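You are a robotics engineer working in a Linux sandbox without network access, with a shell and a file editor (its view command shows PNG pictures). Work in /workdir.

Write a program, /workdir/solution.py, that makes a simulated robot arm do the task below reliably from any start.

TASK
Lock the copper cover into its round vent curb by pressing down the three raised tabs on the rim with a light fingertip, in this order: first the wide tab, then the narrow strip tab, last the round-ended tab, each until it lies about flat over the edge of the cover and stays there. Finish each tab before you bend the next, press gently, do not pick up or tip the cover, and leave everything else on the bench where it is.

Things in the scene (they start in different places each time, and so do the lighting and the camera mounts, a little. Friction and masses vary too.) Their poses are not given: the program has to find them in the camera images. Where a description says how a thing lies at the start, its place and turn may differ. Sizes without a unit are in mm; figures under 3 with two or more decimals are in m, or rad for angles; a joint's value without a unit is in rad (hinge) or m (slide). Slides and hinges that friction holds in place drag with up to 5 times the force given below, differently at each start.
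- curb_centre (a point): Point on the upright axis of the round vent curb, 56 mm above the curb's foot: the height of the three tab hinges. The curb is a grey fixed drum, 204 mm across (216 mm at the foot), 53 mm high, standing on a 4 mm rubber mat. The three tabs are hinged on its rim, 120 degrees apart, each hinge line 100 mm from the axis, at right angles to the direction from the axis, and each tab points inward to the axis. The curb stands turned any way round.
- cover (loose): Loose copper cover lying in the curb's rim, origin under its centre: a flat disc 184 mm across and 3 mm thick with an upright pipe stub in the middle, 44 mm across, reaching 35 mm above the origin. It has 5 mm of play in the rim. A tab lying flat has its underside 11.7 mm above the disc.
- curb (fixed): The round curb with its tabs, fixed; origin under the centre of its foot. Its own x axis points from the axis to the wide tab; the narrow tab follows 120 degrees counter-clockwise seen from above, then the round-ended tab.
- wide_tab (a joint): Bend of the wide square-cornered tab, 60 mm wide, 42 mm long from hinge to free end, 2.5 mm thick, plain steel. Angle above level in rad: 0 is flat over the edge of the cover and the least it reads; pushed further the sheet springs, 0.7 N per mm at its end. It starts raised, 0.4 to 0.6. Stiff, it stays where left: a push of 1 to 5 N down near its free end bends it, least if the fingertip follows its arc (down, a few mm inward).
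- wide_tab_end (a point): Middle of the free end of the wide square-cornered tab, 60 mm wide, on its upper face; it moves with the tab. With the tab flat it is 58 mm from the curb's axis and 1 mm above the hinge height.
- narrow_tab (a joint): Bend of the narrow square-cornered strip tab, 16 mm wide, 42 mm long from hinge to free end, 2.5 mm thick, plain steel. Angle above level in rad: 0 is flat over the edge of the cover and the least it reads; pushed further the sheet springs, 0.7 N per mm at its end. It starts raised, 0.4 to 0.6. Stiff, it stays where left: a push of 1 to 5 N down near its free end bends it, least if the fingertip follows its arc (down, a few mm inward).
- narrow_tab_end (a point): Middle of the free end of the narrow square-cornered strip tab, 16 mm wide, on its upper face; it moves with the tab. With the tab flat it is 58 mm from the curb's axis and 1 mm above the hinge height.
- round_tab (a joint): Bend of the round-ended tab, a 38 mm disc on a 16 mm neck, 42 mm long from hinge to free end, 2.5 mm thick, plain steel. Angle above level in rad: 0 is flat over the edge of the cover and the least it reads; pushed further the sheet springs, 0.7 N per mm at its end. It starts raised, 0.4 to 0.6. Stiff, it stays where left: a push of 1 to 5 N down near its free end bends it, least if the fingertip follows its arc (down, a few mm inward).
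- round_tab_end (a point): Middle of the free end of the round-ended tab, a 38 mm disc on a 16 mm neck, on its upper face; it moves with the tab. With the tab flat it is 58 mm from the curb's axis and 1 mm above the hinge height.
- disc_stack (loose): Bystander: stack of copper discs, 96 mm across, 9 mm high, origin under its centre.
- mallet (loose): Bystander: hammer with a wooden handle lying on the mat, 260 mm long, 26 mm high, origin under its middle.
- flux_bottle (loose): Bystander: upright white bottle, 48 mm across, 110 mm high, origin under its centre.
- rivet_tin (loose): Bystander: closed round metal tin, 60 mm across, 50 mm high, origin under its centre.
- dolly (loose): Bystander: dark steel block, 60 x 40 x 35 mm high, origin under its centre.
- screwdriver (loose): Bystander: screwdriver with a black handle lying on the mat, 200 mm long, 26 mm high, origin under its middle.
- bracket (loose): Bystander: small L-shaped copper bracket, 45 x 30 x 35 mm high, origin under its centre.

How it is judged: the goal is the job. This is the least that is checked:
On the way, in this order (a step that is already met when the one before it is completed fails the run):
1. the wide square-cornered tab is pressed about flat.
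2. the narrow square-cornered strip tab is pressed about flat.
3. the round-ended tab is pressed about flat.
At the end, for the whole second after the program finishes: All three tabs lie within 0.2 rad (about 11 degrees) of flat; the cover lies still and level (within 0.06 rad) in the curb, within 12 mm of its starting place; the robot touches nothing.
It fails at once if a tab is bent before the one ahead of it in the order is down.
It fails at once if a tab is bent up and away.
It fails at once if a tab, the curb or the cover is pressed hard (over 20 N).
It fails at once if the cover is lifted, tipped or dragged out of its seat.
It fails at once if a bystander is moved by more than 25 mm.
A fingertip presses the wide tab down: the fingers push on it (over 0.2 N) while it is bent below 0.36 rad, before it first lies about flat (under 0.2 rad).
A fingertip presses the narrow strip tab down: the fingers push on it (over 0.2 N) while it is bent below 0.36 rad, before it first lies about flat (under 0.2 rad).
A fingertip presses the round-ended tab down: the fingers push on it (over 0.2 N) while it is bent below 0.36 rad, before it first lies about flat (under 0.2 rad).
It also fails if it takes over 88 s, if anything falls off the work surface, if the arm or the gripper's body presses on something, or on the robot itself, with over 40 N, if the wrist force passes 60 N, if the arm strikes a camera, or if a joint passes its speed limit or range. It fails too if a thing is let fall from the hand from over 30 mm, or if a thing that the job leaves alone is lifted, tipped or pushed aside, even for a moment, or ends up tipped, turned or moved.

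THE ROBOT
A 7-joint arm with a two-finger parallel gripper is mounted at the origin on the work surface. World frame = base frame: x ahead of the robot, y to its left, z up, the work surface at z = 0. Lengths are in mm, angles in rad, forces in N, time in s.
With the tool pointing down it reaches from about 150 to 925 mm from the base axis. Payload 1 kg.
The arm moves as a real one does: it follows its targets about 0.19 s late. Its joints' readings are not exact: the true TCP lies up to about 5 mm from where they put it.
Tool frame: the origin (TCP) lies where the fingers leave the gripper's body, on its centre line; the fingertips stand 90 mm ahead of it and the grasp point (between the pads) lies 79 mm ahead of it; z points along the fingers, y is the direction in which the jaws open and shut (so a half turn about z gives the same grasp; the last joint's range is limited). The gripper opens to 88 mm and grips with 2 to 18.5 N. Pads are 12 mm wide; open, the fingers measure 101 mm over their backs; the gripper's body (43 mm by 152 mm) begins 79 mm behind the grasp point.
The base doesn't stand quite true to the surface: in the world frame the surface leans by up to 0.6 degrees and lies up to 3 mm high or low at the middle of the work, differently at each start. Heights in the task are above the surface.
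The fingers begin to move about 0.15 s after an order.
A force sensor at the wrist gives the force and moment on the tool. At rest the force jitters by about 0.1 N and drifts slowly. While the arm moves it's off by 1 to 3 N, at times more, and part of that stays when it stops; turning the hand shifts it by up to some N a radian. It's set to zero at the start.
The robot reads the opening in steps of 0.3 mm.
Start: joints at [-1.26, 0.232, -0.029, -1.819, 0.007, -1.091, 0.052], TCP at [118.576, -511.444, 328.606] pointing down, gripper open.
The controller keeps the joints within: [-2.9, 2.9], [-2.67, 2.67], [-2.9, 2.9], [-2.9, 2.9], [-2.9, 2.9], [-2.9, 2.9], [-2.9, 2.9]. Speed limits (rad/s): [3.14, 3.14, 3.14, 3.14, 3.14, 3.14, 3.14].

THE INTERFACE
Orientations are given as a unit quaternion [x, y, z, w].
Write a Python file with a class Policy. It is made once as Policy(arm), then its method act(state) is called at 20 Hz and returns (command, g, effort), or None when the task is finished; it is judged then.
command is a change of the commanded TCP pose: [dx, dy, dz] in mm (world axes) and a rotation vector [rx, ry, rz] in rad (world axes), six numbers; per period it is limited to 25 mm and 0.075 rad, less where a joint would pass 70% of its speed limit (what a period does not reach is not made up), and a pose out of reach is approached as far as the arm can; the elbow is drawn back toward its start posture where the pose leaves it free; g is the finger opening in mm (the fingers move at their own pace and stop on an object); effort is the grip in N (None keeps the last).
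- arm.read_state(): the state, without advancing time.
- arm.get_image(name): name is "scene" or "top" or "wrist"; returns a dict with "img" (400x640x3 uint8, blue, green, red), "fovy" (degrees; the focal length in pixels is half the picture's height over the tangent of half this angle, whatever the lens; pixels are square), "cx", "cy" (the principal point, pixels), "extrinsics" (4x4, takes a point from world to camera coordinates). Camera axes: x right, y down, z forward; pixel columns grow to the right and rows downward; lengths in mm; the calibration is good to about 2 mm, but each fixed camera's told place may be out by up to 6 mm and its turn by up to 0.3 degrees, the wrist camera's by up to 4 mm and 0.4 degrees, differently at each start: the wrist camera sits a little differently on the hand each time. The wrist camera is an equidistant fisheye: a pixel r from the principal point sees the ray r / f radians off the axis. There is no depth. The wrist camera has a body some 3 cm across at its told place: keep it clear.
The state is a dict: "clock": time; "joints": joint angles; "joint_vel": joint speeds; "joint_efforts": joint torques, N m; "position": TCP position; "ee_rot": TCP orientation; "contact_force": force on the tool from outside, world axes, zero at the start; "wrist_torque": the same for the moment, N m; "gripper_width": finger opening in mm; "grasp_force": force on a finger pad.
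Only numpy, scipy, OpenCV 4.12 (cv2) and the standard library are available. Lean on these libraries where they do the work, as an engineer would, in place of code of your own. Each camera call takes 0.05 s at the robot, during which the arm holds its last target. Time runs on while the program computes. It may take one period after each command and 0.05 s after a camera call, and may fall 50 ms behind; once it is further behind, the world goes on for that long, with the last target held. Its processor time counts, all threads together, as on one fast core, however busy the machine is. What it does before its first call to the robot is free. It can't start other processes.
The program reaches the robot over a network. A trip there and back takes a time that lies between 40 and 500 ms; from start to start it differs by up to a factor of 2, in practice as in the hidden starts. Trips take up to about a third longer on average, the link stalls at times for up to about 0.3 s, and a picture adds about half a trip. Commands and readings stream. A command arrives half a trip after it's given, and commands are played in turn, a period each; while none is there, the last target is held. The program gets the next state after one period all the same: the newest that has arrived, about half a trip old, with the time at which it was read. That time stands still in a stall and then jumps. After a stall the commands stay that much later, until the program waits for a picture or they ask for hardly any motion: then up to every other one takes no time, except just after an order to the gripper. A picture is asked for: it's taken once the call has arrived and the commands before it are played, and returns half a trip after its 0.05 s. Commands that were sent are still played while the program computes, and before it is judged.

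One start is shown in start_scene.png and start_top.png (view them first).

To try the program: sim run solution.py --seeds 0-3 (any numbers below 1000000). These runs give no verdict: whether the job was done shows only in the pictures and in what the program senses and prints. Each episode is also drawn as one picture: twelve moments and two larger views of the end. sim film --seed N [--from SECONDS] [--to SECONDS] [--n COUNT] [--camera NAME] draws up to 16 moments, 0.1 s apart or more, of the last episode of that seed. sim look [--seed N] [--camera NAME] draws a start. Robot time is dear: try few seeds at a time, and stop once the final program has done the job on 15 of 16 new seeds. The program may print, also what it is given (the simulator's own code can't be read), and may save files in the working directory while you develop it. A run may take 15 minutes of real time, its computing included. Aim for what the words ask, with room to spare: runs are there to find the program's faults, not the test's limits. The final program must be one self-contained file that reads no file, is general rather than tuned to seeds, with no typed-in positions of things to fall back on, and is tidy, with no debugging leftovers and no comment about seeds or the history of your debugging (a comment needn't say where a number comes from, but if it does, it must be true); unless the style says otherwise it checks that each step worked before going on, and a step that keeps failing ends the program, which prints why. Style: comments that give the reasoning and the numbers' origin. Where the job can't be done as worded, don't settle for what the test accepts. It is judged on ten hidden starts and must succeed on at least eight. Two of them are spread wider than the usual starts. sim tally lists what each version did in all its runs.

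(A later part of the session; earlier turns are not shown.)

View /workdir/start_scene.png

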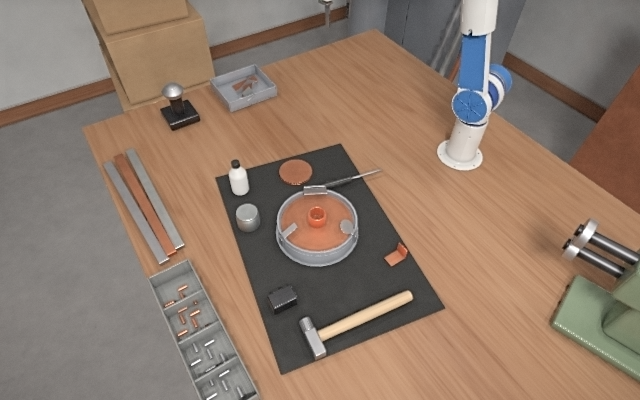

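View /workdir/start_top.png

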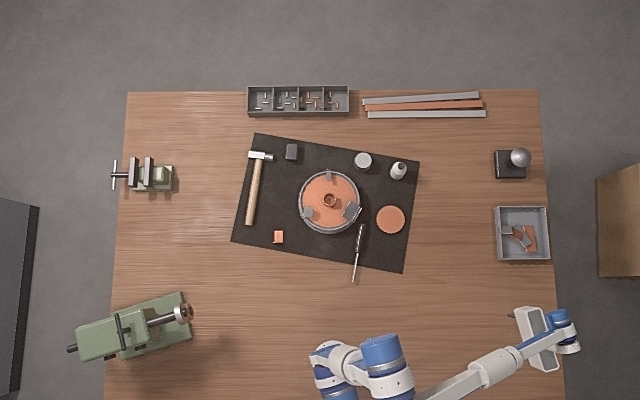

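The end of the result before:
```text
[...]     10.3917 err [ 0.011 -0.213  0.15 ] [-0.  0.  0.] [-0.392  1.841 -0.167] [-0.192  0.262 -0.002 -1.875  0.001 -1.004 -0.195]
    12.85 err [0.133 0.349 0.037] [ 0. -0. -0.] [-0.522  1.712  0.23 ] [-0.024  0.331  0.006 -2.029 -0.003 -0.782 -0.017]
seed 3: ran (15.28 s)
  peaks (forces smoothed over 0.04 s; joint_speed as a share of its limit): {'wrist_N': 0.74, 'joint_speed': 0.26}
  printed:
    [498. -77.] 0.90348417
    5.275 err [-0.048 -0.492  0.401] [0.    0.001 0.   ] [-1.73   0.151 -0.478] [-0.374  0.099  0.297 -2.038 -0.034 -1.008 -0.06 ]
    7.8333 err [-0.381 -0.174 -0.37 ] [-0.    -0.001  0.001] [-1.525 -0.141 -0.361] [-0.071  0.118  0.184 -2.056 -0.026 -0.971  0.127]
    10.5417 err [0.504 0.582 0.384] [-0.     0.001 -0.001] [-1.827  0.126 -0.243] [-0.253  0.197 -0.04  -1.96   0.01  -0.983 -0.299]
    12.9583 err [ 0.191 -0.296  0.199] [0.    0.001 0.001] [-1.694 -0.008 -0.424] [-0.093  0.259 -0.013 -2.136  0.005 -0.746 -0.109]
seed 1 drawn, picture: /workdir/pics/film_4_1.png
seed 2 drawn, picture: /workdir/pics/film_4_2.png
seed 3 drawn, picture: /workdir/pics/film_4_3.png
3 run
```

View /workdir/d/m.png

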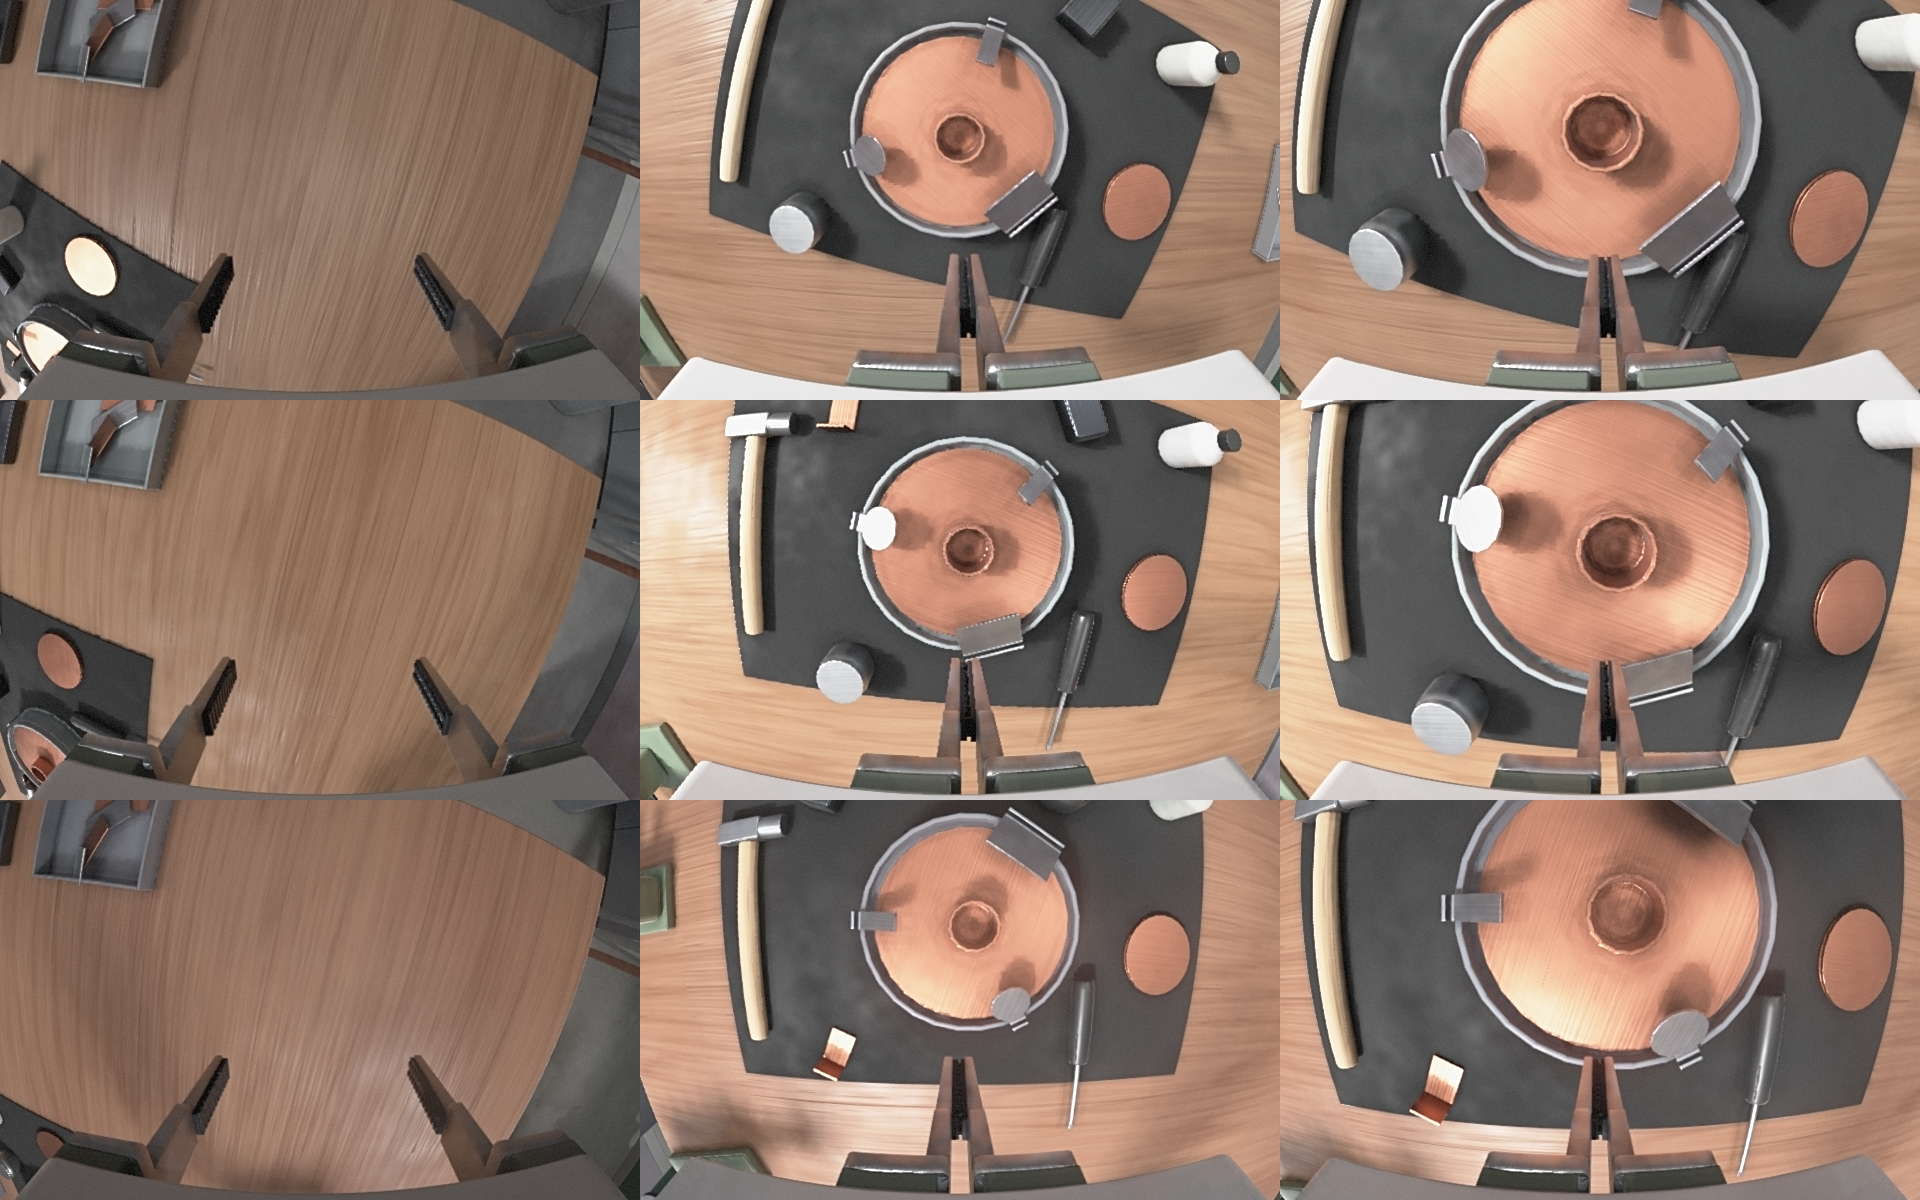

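```bash
cd /workdir; cat > a.py <<'E'
import pickle,glob,cv2,numpy as np
from scipy.spatial.transform import Rotation as R
np.set_printoptions(precision=3,suppress=True)
def proj(v,P):
    E=np.asarray(v['extrinsics']);c=P@E[:3,:3].T+E[:3,3];f=200/np.tan(np.radians(v['fovy'])/2)
    r=np.hypot(c[...,0],c[...,1]);return c[...,:2]*(f*np.arctan2(r,c[...,2])/r)[...,None]+[v['cx'],v['cy']]
rows=[]
for f in sorted(glob.glob('d/p_*.pk')):
    D=pickle.load(open(f,'rb'));row=[]
    for v,st,ys in ((D['wrist'],D['st'],(-44,44)),(*D['v'][0],(0,)),(*D['v'][3],(0,))):
        T=np.linalg.inv(v['extrinsics']);Rt=R.from_quat(st['ee_rot'])
        print(v['fovy'],v['cx'],v['cy'],Rt.inv().apply(T[:3,3]-st['position']),(Rt.inv()*R.from_matrix(T[:3,:3])).as_rotvec())
        for y in ys:
            uv=proj(v,Rt.apply([[6,y,90],[-6,y,90],[6,y,68],[6,y+6.5,90],[6,y-6.5,90]])+st['position']);o=uv[0].astype(int)-[25,15]
            im=cv2.resize(v['img'][o[1]:o[1]+50,o[0]:o[0]+50],None,fx=7,fy=7,interpolation=cv2.INTER_CUBIC)
            for p in uv: cv2.circle(im,tuple(((p-o+.5)*7).astype(int)),3,(0,255,0),-1)
            row.append(im)
    rows.append(np.hstack(row))
cv2.imwrite('d/m.png',np.vstack(rows))
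D=pickle.load(open(sorted(glob.glob('d/p_*.pk'))[0],'rb'))
cv2.imwrite('d/z.png',cv2.resize(D['v'][3][0]['img'][:310,130:500],None,fx=3.5,fy=3.5,interpolation=cv2.INTER_CUBIC))
E
python3 a.py
```

View /workdir/d/m.png

View /workdir/d/z.png

```text
60.912416592440856 315.6765457517477 199.60226389133695 [ 76.281  -2.671 -57.327] [-0.226 -0.227  1.558]
60.912416592440856 315.6765457517477 199.60226389133695 [ 76.358  -2.812 -57.289] [-0.226 -0.227  1.558]
60.912416592440856 315.6765457517477 199.60226389133695 [ 75.577  -2.788 -56.634] [-0.227 -0.228  1.557]
60.912416592440856 315.6765457517477 199.60226389133695 [ 76.285  -2.671 -57.313] [-0.226 -0.227  1.558]
60.912416592440856 315.6765457517477 199.60226389133695 [ 76.344  -2.744 -57.29 ] [-0.226 -0.227  1.558]
60.912416592440856 315.6765457517477 199.60226389133695 [ 75.769  -2.8   -56.794] [-0.227 -0.228  1.557]
60.912416592440856 315.6765457517477 199.60226389133695 [ 76.279  -2.671 -57.326] [-0.226 -0.227  1.558]
60.912416592440856 315.6765457517477 199.60226389133695 [ 76.366  -2.808 -57.318] [-0.226 -0.227  1.558]
60.912416592440856 315.6765457517477 199.60226389133695 [ 76.084  -2.832 -56.966] [-0.227 -0.227  1.557]
```

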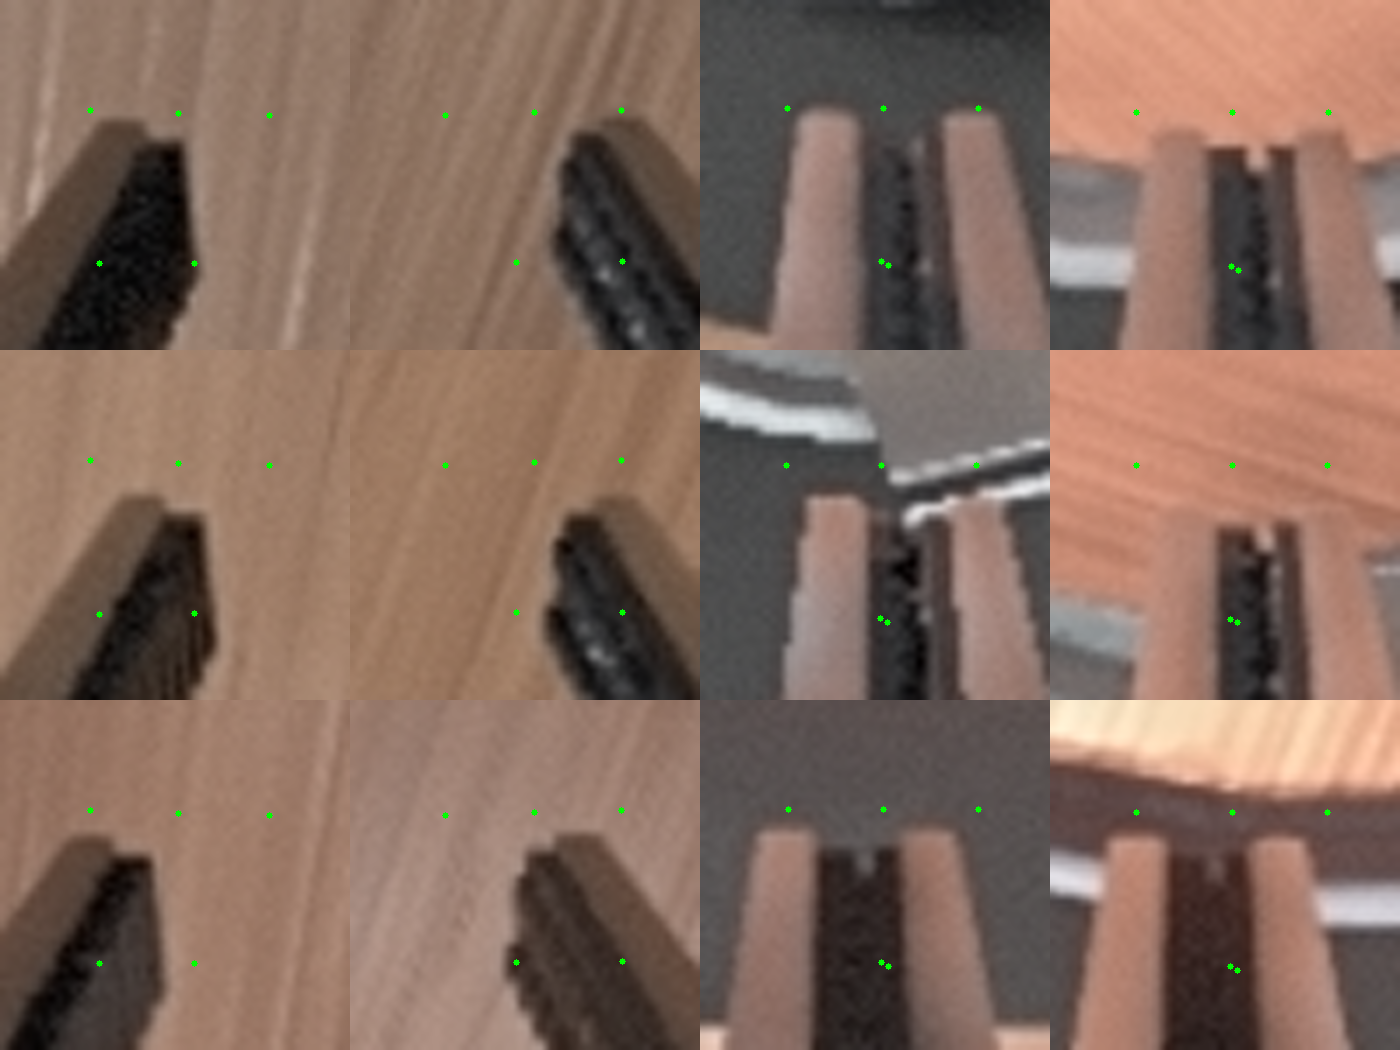

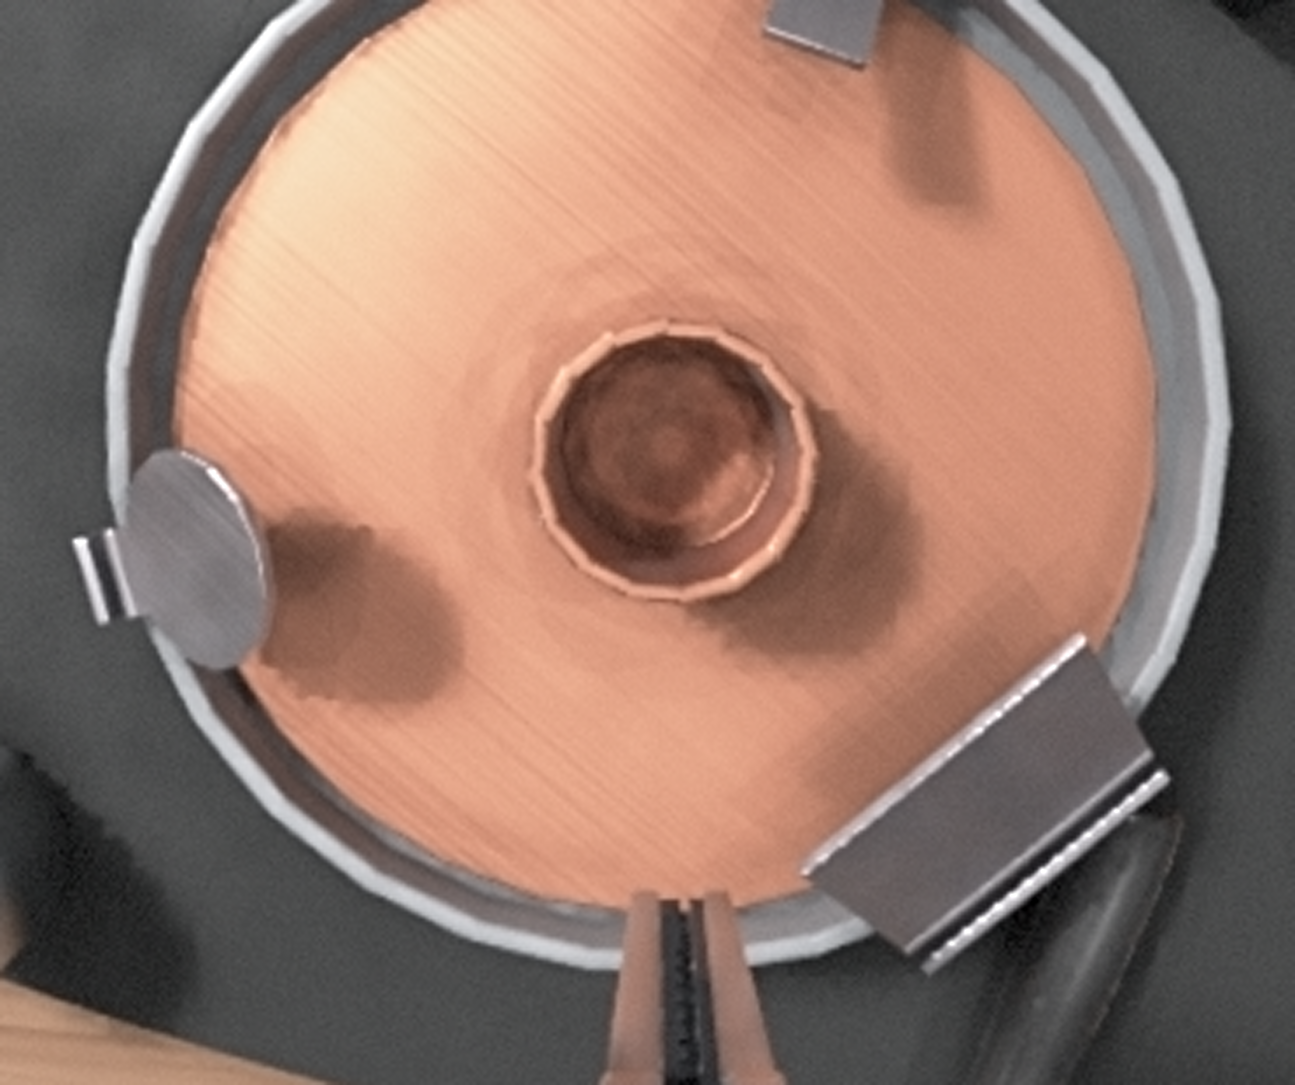

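```bash
cd /workdir; cat > solution.py <<'E'
"""Lock the copper cover into its curb by pressing the three tabs flat.

The top camera finds the cover roughly. A model of the rim and the tabs is then
fitted to wrist pictures. The shut fingers press each tab along its arc, and a
new picture must show that tab flat before the next one is touched.

Units: mm, rad, N, s. Sizes are from the task sheet unless a comment says otherwise.
"""
import cv2
import numpy as np
from scipy.ndimage import gaussian_filter1d
from scipy.optimize import least_squares
from scipy.spatial.transform import Rotation

# The curb. Heights in its model count from the hinges.
HINGE_HEIGHT = 60.0     # above the bench: 4 of mat + 56 of curb
HINGE_RADIUS = 100.0
RIM_RADIUS = 102.0
RIM_TOP = -3.0          # the drum is 53 high, the hinges 56
COVER_TOP = -13.0       # 11.7 below a flat tab's underside
TAB_LENGTH = 42.0
HALF_SHEET = 1.25
TAB_NAMES = ("wide", "narrow", "round-ended")   # pressing order, counter-clockwise
TAB_HALF_WIDTHS = (30.0, 8.0, 19.0)
TAB_SPACING = 2 * np.pi / 3
START_BEND = 0.5        # middle of 0.4 to 0.6

# The robot.
PERIOD = 0.05
FINGER_LENGTH = 90.0
TIP_HALF_WIDTH = 6.0
GRIP = 15.0             # keeps the fingers shut against a tab's side push of a few N
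UP = np.array([0.0, 0.0, 1.0])

# The fitted model is one vector: the curb's centre, turn and lean, the tabs' bends,
# the rim's radius, and the shift and turn of the wrist camera from its told mount.
CENTRE, TURN, LEAN, BENDS = slice(0, 3), 3, slice(4, 6), slice(6, 9)
RADIUS, MOUNT_SHIFT, MOUNT_TURN = 9, slice(10, 13), slice(13, 16)
# How far each entry may be from the first guess. Lean and mount get about half of
# their stated bounds. The rim is faceted, so its mean radius is left a little free.
SURVEY_SPREAD = np.r_[20, 20, 6, 0.2, [0.006] * 2, [0.3] * 3, 0.7, [2.0] * 3, [0.0035] * 3]
# A later, single picture keeps the calibration. The curb may seem to shift a
# little, because the joint readings' error changes with the posture.
CHECK_SPREAD = np.r_[2, 2, 2, 0.01, [0.003] * 2, [0.5] * 3, 1e-3, [1e-3] * 3, [1e-5] * 3]


class StepFailed(Exception):
    """A step could not be done; the message says why."""


# ---------------------------------------------------------------- geometry

def to_world(model, points):
    """Curb frame (origin at hinge height, x to the wide tab) to world."""
    pose = Rotation.from_rotvec([*model[LEAN], 0]) * Rotation.from_rotvec(model[TURN] * UP)
    return pose.apply(points) + model[CENTRE]


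def tab_to_curb(tab, bend, points):
    """Tab frame (along from the hinge, across, out of the upper face) to curb frame."""
    along, across, out = np.transpose(points)
    radius = HINGE_RADIUS - along * np.cos(bend) + out * np.sin(bend)
    height = along * np.sin(bend) + out * np.cos(bend)
    cos, sin = np.cos(tab * TAB_SPACING), np.sin(tab * TAB_SPACING)
    return np.stack([radius * cos - across * sin, radius * sin + across * cos, height], -1)


def circle(angles):
    return np.stack([np.cos(angles), np.sin(angles), np.zeros_like(angles)], -1)


def tab_outline(tab):
    """Points and outward normals, in the tab frame, of the edges that overhang the cover."""
    half = TAB_HALF_WIDTHS[tab]
    if TAB_NAMES[tab] == "round-ended":
        normals = circle(np.linspace(-1.5, 1.5, 22))
        return [TAB_LENGTH - half, 0, 0] + half * normals, normals
    # Samples keep 3 mm from the corners, which blur rounds off.
    edges = [([TAB_LENGTH, y, 0], [1, 0, 0]) for y in np.linspace(3 - half, half - 3, 10)]
    edges += [([x, side * half, 0], [0, side, 0])
              for side in (-1, 1) for x in np.linspace(24, TAB_LENGTH - 3, 6)]
    return tuple(np.array(column, float) for column in zip(*edges))


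OUTLINES = [tab_outline(tab) for tab in range(3)]
# The rim is sampled where no tab hides it: 10 mm clear of each tab's sides.
_HIDDEN = (np.array(TAB_HALF_WIDTHS) + 10) / RIM_RADIUS
RIM_NORMALS = circle(np.concatenate([
    tab * TAB_SPACING + np.linspace(_HIDDEN[tab], TAB_SPACING - _HIDDEN[(tab + 1) % 3], 27)
    for tab in range(3)]))
RIM = 3
# The part that each edge sample belongs to: a tab's number, or RIM.
PART = np.repeat(range(4), [len(points) for points, _ in OUTLINES] + [len(RIM_NORMALS)])


def silhouette(model, faces, grow=0.0):
    """World points of all edge samples, moved outward by `grow`.

    `faces` says for each sample whether it is on the upper (+1) or lower (-1) face of its tab.
    """
    parts = [tab_to_curb(tab, model[BENDS][tab],
                         points + grow * normals + HALF_SHEET * np.outer(faces[PART == tab], UP))
             for tab, (points, normals) in enumerate(OUTLINES)]
    parts.append((model[RADIUS] + grow) * RIM_NORMALS + RIM_TOP * UP)
    return to_world(model, np.vstack(parts))


# ------------------------------------------------------------------ vision

class View:
    """One picture with its calibration."""

    def __init__(self, shot, fisheye):
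        image = shot["img"].astype(np.float32)
        self.fisheye = fisheye
        self.extrinsics = np.asarray(shot["extrinsics"])
        self.focal = image.shape[0] / 2 / np.tan(np.radians(shot["fovy"]) / 2)
        self.principal = np.array([shot["cx"], shot["cy"]])
        self.grey = cv2.cvtColor(image, cv2.COLOR_BGR2GRAY)
        # Steel looks anything from dark to white, but always colourless, so red minus
        # blue tells it from copper. Divided by the brightness, that holds in shadow too.
        self.redness = image[..., 2] - image[..., 0]
        share = self.redness / (image[..., 2] + image[..., 0] + 40)
        self.copper = np.clip((share - 0.06) / 0.08, 0, 1)

    def project(self, points, model=None):
        """Pixels of world points; `model` supplies the correction of the camera's mount."""
        local = points @ self.extrinsics[:3, :3].T + self.extrinsics[:3, 3]
        if model is not None:
            local = local + np.cross(model[MOUNT_TURN], local) + model[MOUNT_SHIFT]
        side, depth = local[..., :2], local[..., 2:]
        if not self.fisheye:
            return self.principal + self.focal * side / depth
        off_axis = np.linalg.norm(side, axis=-1, keepdims=True) + 1e-9
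        return self.principal + self.focal * np.arctan2(off_axis, depth) * side / off_axis


def sample(channel, pixels, outside=0.0):
    """Values of an image channel on a 2-D grid of pixels."""
    return cv2.remap(channel, pixels.astype(np.float32), None, cv2.INTER_LINEAR,
                     borderValue=outside)


def find_cover(view, middle, reach, cell):
    """Place (x, y) of the cover within `reach` of `middle`, or None.

    The picture is resampled onto the cover's plane and matched with a copper disc inside a
    colourless ring (rim and mat). The wooden bench has no such ring, and the stack of discs
    fills only a third of the disc, so neither gets half of the full score of 1.
    """
    steps = np.arange(-reach, reach, cell)
    x, y = np.meshgrid(middle[0] + steps, middle[1] + steps)
    plane = np.stack([x, y, np.full_like(x, HINGE_HEIGHT + COVER_TOP)], -1)
    span = cell * np.arange(-int(125 / cell), int(125 / cell) + 1)
    radius = np.hypot(*np.meshgrid(span, span))
    disc, ring = radius < 91, (radius > 93) & (radius < 125)
    score = cv2.filter2D(sample(view.copper, view.project(plane)), -1,
                         disc / disc.sum() - ring / ring.sum())
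    _, best, _, (column, row) = cv2.minMaxLoc(score)
    return plane[row, column, :2] if best > 0.5 else None


def find_turn(views, model):
    """Turn of the curb, from where steel interrupts the copper on a circle through the tabs."""
    along = 32.0    # near enough to the free ends to have copper behind from every view
    radius, _, height = tab_to_curb(0, START_BEND, [along, 0, 0])
    angles = np.radians(np.arange(360))
    ring = model[CENTRE] + radius * circle(angles) + height * UP
    steel = 0.5 - np.mean([sample(v.copper, v.project(ring[None], model))[0] for v in views], 0)
    wide, narrow, disc = TAB_HALF_WIDTHS
    chord = np.sqrt(disc ** 2 - (along - TAB_LENGTH + disc) ** 2)
    pattern = sum(np.cos(angles - tab * TAB_SPACING) > np.cos(np.arctan(half / radius))
                  for tab, half in enumerate((wide, narrow, chord)))
    return angles[np.argmax([steel @ np.roll(pattern, shift) for shift in range(360)])]


def edge_strengths(view, model, offsets):
    """Strength of the expected edge at `offsets` pixels outside each silhouette sample.

    Going outward, a tab gives way to redder copper and the rim to the darker mat.
    Returns the strengths with the samples' faces, pixels and outward image normals.
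    """
    upper = np.ones(len(PART))
    middle = view.project(silhouette(model, 0 * upper), model)
    normals = view.project(silhouette(model, 0 * upper, grow=1.0), model) - middle
    normals /= np.linalg.norm(normals, axis=1, keepdims=True)
    to_upper = view.project(silhouette(model, upper), model) - middle
    faces = np.sign(np.sum(to_upper * normals, axis=1))     # the face that shows outermost
    pixels = middle + faces[:, None] * to_upper
    lines = pixels[:, None] + offsets[:, None] * normals[:, None]
    profiles = np.where((PART == RIM)[:, None],
                        -sample(view.grey, lines, np.nan), sample(view.redness, lines, np.nan))
    step = offsets[1] - offsets[0]
    slopes = gaussian_filter1d(profiles, 0.8 / step, order=1, mode="nearest") / step
    return np.nan_to_num(slopes), faces, pixels, normals


def fit_model(views, guess, spread, searches):
    """Fit the model to the nearest edges, searching over fewer pixels in each round.

    Returns the model and, per part, the share of its samples within 1.5 pixels of an edge.
    """
    def misses(model):
        return np.array([
            np.sum((view.project(silhouette(model, faces), model) - edges) * normals, axis=1)
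            for view, faces, edges, normals in matches])

    def residuals(change):
        return np.r_[misses(guess + change * spread)[seen], change]

    change = np.zeros(len(guess))
    for search in searches:
        offsets = np.arange(-search, search + 0.01, 0.2)
        matches, seen = [], []
        for view in views:
            strength, faces, pixels, normals = edge_strengths(view, guess + change * spread, offsets)
            edges = pixels + offsets[strength.argmax(1), None] * normals
            matches.append((view, faces, edges, normals))
            seen.append(strength.max(1) > 4)    # grey levels per pixel, well above the noise
        seen = np.array(seen)
        change = least_squares(residuals, change, loss="soft_l1", max_nfev=8, ftol=1e-3).x
    model = guess + change * spread
    agrees = seen & (np.abs(misses(model)) < 1.5)
    return model, np.array([agrees[:, PART == part].mean() for part in range(4)])


def locate_curb(views, near):
    """Model of the curb from wrist pictures at different turns of the hand, or None."""
    places = [find_cover(view, near, 180, 2.0) for view in views]
    places = [place for place in places if place is not None]
    if not places:
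        return None
    guess = np.zeros(len(SURVEY_SPREAD))
    guess[CENTRE] = [*np.median(places, axis=0), HINGE_HEIGHT]
    guess[BENDS], guess[RADIUS] = START_BEND, RIM_RADIUS
    guess[TURN] = find_turn(views, guess)
    model, support = fit_model(views, guess, SURVEY_SPREAD, (10, 5, 3))
    return model if support.min() > 0.6 else None


def measure_bend(view, model, tab):
    """Bend of one tab in a wrist picture, or None if its outline is not found."""
    def with_bend(bend):
        trial = model.copy()
        trial[BENDS][tab] = bend
        return trial

    def contrast(bend):
        strength = edge_strengths(view, with_bend(bend), np.linspace(-2, 2, 9))[0]
        return strength[PART == tab].mean()

    # All bends are tried first, so that the answer doesn't lean toward the one hoped for.
    guess = with_bend(max(np.arange(0, 0.65, 0.1), key=contrast))
    fitted, support = fit_model([view], guess, CHECK_SPREAD, (5, 3))
    return fitted[BENDS][tab] if min(support[tab], support[RIM]) > 0.6 else None


# ------------------------------------------------------------------ motion

def pointing_down(yaw):
    """Tool orientation with the fingers down and the tool's x axis at `yaw`."""
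    return Rotation.from_euler("xz", [np.pi, yaw])


def press_point(model, tab, height):
    """TCP position with the fingertip on the tab's arc, `height` above the flat tab's face."""
    lever = TAB_LENGTH - 5
    along = np.sqrt(lever ** 2 - np.clip(height, 0, lever * np.sin(0.6)) ** 2) - TIP_HALF_WIDTH
    tip = tab_to_curb(tab, 0.0, [along, 0, HALF_SHEET + height])
    return to_world(model, tip) + FINGER_LENGTH * UP


class Policy:
    def __init__(self, arm):
        self.arm = arm
        self.state = None
        self.target = None
        self.attitude = None
        self.opening = 88.0
        self.steps = self.job()

    def act(self, state):
        self.state = state
        command = next(self.steps, None)
        return None if command is None else (command, self.opening, GRIP)

    def look(self, camera):
        return View(self.arm.get_image(camera), fisheye=camera == "wrist")

    def adopt_pose(self):
        self.target = np.array(self.state["position"])
        self.attitude = Rotation.from_quat(self.state["ee_rot"])

    def step_to(self, position):
        change, self.target = position - self.target, position
        return np.r_[change, 0, 0, 0]

    def glide(self, position, attitude=None, speed=250.0):
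        attitude = self.attitude if attitude is None else attitude
        shift, turn = position - self.target, (attitude * self.attitude.inv()).as_rotvec()
        duration = max(np.linalg.norm(shift) / speed, np.linalg.norm(turn) / 0.9, 0.5)
        for share in np.diff(-np.cos(np.linspace(0, np.pi, int(duration / PERIOD) + 2)) / 2):
            yield share * np.r_[shift, turn]
        self.target, self.attitude = position, attitude

    def arrived(self):
        turn = self.attitude * Rotation.from_quat(self.state["ee_rot"]).inv()
        return (np.linalg.norm(self.state["position"] - self.target) < 1.5
                and turn.magnitude() < 0.006 and np.abs(self.state["joint_vel"]).max() < 0.03)

    def move(self, position, attitude=None):
        attitude = self.attitude if attitude is None else attitude
        for _ in range(3):
            yield from self.glide(position, attitude)
            for _ in range(50):
                yield np.zeros(6)
                if self.arrived():
                    return
            self.adopt_pose()
        raise StepFailed(f"the arm does not reach {np.round(position)}")

    def job(self):
        self.adopt_pose()
        near = find_cover(self.look("top"), (500, 0), 600, 4.0)
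        heading = np.arctan2(near[1], near[0])
        views = []
        for turn in (-1.4, 1.4, 0):
            yield from self.move(np.r_[near, 290] - 35 * circle(heading + turn), pointing_down(heading + turn))
            views.append(self.look("wrist"))
        model = locate_curb(views, near)
        self.model = model
        print(model)
        self.opening = 0.0
        for tab in range(3):
            yield from self.move(press_point(model, tab, 36))
            self.tag = tab
            for h in np.arange(36, -4, -0.4):
                yield self.step_to(press_point(model, tab, h))
            for _ in range(20): yield np.zeros(6)
            for h in np.arange(-4, 6, 0.4):
                yield self.step_to(self.target + .4 * UP)
            yield from self.glide(self.target + 30 * UP)
            self.tag = None
            yield from self.move(model[CENTRE] + 210 * UP - 56 * circle(heading))
            bend = measure_bend(self.look("wrist"), model, tab)
            print(tab, bend, self.state['clock'])
            model[BENDS][tab] = bend
E
cat > wrap.py <<'E'

import pickle as _pk
np.set_printoptions(precision=3,suppress=True,linewidth=200)
_P=Policy
class _Arm:
    def __init__(s,a,o): s.a=a;s.o=o
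    def read_state(s): return s.a.read_state()
    def get_image(s,n):
        v=s.a.get_image(n);s.o.shots.append((n,v,len(s.o.log)));return v
class Policy(_P):
    def __init__(s,arm):
        s.shots=[];s.log=[];s.tag=None;super().__init__(_Arm(arm,s))
    def act(s,st):
        try: r=super().act(st)
        except Exception:
            import traceback;print(traceback.format_exc());r=None
        s.log.append(dict(st,target=s.target.copy(),tag=s.tag))
        if r is None:
            k=int(abs(s.shots[0][1]['extrinsics'][1][3])*100);print('log',k)
            _pk.dump(dict(shots=s.shots,log=s.log,model=getattr(s,'model',None)),open(f'd/r_{k}.pk','wb'))
        return r
E
cat > t.py <<'E'
from solution import *
import pickle,glob,time
np.set_printoptions(precision=3,suppress=True,linewidth=200)
import solution
f0=fit_model
def f(*a):
    r=f0(*a);print('  sup',r[1]);return r
solution.fit_model=f
for fn in sorted(glob.glob('d/p_*.pk')):
    D=pickle.load(open(fn,'rb'));t=time.process_time()
    n=find_cover(View(D['top'],False),(500,0),600,4.)
    V=[View(v,True) for v,_ in D['v']]
    m=locate_curb(V[:3],n);print(n,m,time.process_time()-t)
    print([measure_bend(V[0],m,k) for k in range(3)])
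E
python3 t.py
```

```text
  sup [0.773 0.985 0.879 0.988]
[500. -76.] [498.808 -77.975  57.169   3.873   0.005  -0.012   0.56    0.593   0.621 102.206   0.022  -0.071   0.279   0.003  -0.001  -0.001] 0.18833053
  sup [0.818 1.    1.    1.   ]
  sup [0.818 1.    1.    1.   ]
  sup [0.818 1.    1.    1.   ]
[np.float64(0.5641578268403109), np.float64(0.5865449040159955), np.float64(0.6283672524346287)]
  sup [0.621 0.97  0.97  0.967]
[552. -40.] [539.22  -48.133  57.763   3.41    0.01   -0.007   0.552   0.603   0.565 102.092  -0.     -0.032   0.254   0.003   0.001   0.005] 0.17850615199999997
  sup [0.591 1.    1.    1.   ]
  sup [0.591 1.    1.    1.   ]
  sup [0.591 1.    1.    1.   ]
[None, np.float64(0.5935907860481922), np.float64(0.5772466744266839)]
  sup [0.833 0.924 0.97  0.992]
[556. 176.] [565.643 165.664  59.127   5.708   0.001   0.003   0.599   0.559   0.525 101.926  -0.002  -0.04    0.071  -0.     -0.004   0.001] 0.14592426200000008
  sup [0.909 1.    1.    1.   ]
  sup [0.909 1.    1.    1.   ]
  sup [0.909 1.    1.    1.   ]
[np.float64(0.6042493625010944), np.float64(0.5579549849869453), np.float64(0.5275206921964353)]
```

```bash
cd /workdir; cat > ov.py <<'E'
from solution import *
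def crops(shot,m,tabs=(0,1,2),S=4,red=False):
    v=View(shot,True);off=np.arange(-4,4.01,.2);s,f,p,n=edge_strengths(v,m,off);e=p+off[s.argmax(1),None]*n;out=[]
    for k in tabs:
        o=p[PART==k].mean(0)-[50,50]
        src=shot['img'] if not red else cv2.cvtColor(np.clip(v.redness*2+30,0,255).astype('u1'),cv2.COLOR_GRAY2BGR)
        im=cv2.warpAffine(src,np.array([[S,0,-S*o[0]],[0,S,-S*o[1]]]),(int(100*S),)*2,flags=cv2.INTER_CUBIC)
        for a,b in zip(p,e):
            cv2.circle(im,tuple(np.round((a-o)*S).astype(int)),1,(0,255,0),-1);cv2.circle(im,tuple(np.round((b-o)*S).astype(int)),1,(255,0,0),-1)
        out.append(im)
    return np.hstack(out)
if __name__=='__main__':
    import pickle,glob
    rows=[]
    for fn in sorted(glob.glob('d/p_*.pk'))[:2]:
        D=pickle.load(open(fn,'rb'));V=[View(v,True) for v,_ in D['v']];m=locate_curb(V[:3],D['c'])
        rows+=[crops(D['v'][0][0],m,S=5)]
    rows+=[crops(D['v'][0][0],m,S=5,red=True)]
    cv2.imwrite('d/m.png',np.vstack(rows))
E
python3 ov.py
```

View /workdir/d/m.png

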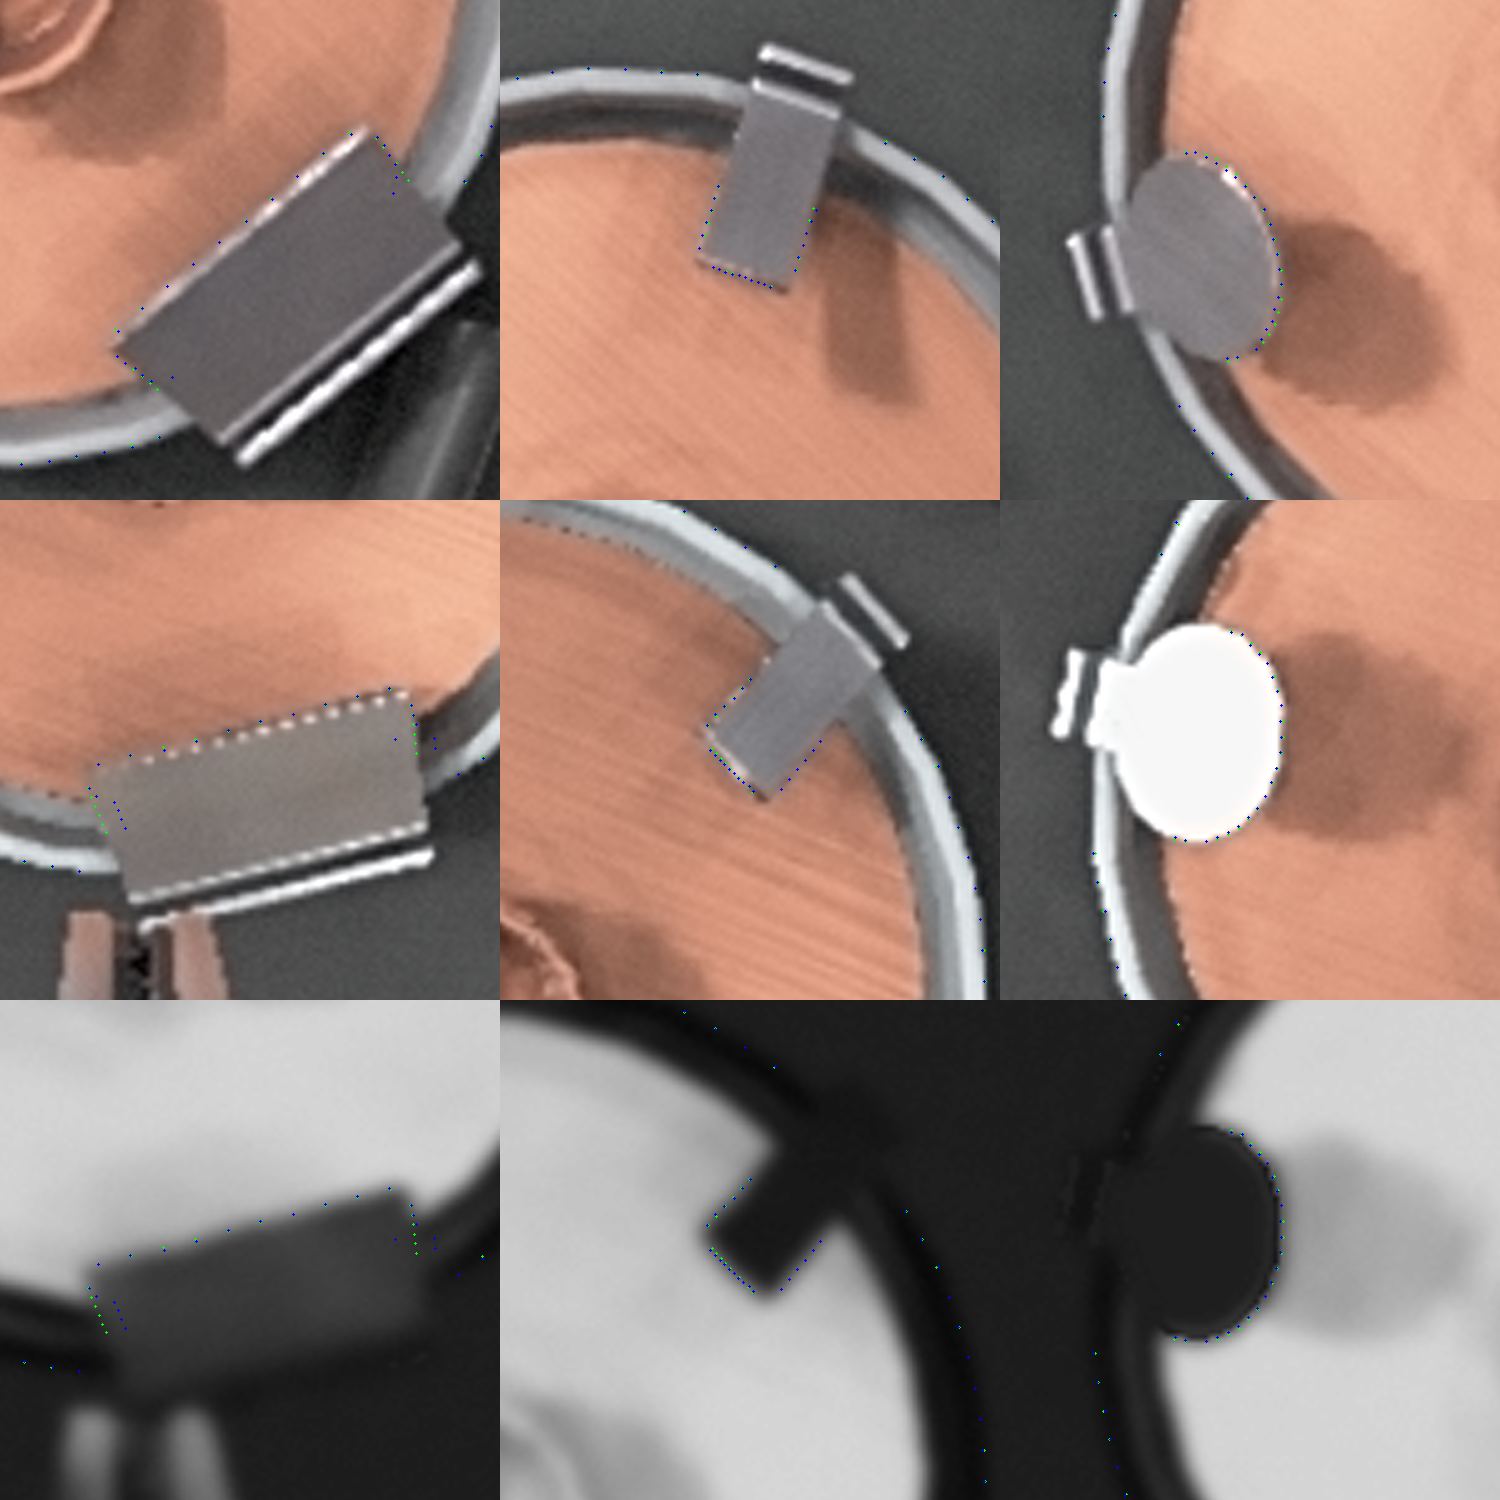

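```bash
cd /workdir; python3 - <<'E'
s=open('solution.py').read()
s=s.replace("np.linspace(3 - half, half - 3, 10)]","np.linspace(3 - half, half - 3, 14)]").replace("np.linspace(24, TAB_LENGTH - 3, 6)","TAB_LENGTH - np.array([3, 5, 7, 9])")
open('solution.py','w').write(s)
E
cat solution.py wrap.py > dbg.py; sim run dbg.py --seeds 1-3
cat > pl.py <<'E'
import pickle,glob,sys,os,numpy as np,cv2
fs=sorted(glob.glob('d/r_*.pk'),key=os.path.getmtime)[-int(sys.argv[1]):]
from solution import press_point
rows=[]
for fn in fs:
    D=pickle.load(open(fn,'rb'));row=[]
    for k in range(3):
        im=np.full((330,600,3),255,'u1');p0=press_point(D['model'],k,0)
        L=[l for l in D['log'] if np.linalg.norm(l['position'][:2]-p0[:2])<15 and l['position'][2]-p0[2]<40]
        P=lambda h,f:(int((h+10)*12),int(270-f*22))
        for h in range(-10,40,5): cv2.line(im,P(h,-3),P(h,13),(220,)*3 if h else (0,0,0));cv2.putText(im,str(h),P(h,-2.5),0,.4,(0,0,0))
        for f in range(-2,13,2): cv2.line(im,P(-10,f),P(40,f),(220,)*3);cv2.putText(im,str(f),P(-10,f),0,.4,(0,0,0))
        for a,b in zip(L,L[1:]):
            ha,hb=a['position'][2]-p0[2],b['position'][2]-p0[2]
            cv2.line(im,P(ha,a['contact_force'][2]),P(hb,b['contact_force'][2]),(0,0,255) if hb<ha else (255,0,0))
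            g=lambda l:np.linalg.norm((l['contact_force']-L[10]['contact_force'])[:2])
            cv2.line(im,P(ha,g(a)),P(hb,g(b)),(150,220,150))
        cv2.putText(im,f'{fn} {k}',(300,20),0,.5,(0,0,0));row.append(im)
    rows.append(np.hstack(row))
cv2.imwrite('d/m.png',np.vstack(rows))
E
python3 pl.py 3
```

View /workdir/d/m.png

```text
seed 1: ran (58.52 s, 0.1 s of it while the program computed)
  peaks (forces smoothed over 0.04 s; joint_speed as a share of its limit): {'wrist_N': 9.18, 'joint_speed': 0.43}
  printed:
    [567.589 164.838  58.793   5.706   0.001   0.002   0.599   0.555   0.525 101.971  -1.415   1.153   0.436  -0.003  -0.002  -0.   ]
    0 0.06097563731413291 33.125
    1 0.05124041519075167 44.9
    2 0.08651961376497157 56.2417
    log 53835
seed 2: ran (55.91 s, 0.09 s of it while the program computed)
  peaks (forces smoothed over 0.04 s; joint_speed as a share of its limit): {'wrist_N': 12.3, 'joint_speed': 0.45}
  printed:
    [543.128 -46.326  57.227   3.407   0.008  -0.008   0.557   0.605   0.566 102.053   1.874   2.285   0.781  -0.002   0.001   0.   ]
    0 0.06633956899073615 30.6333
    1 0.07724810711235888 42.2583
    2 0.04793269302566857 53.6417
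    log 54579
seed 3: ran (55.68 s, 0.1 s of it while the program computed)
  peaks (forces smoothed over 0.04 s; joint_speed as a share of its limit): {'wrist_N': 8.55, 'joint_speed': 0.46}
  printed:
    [500.021 -76.938  56.867   3.873   0.004  -0.015   0.567   0.576   0.629 102.201   1.347  -0.38    0.213  -0.002  -0.002  -0.001]
    0 0.06282643235667401 30.1333
    1 0.08884055507532629 41.7833
    2 0.0947240042472304 53.2917
    log 52198
seed 1 drawn, picture: /workdir/pics/film_7_1.png
seed 2 drawn, picture: /workdir/pics/film_7_2.png
seed 3 drawn, picture: /workdir/pics/film_7_3.png
3 run
```

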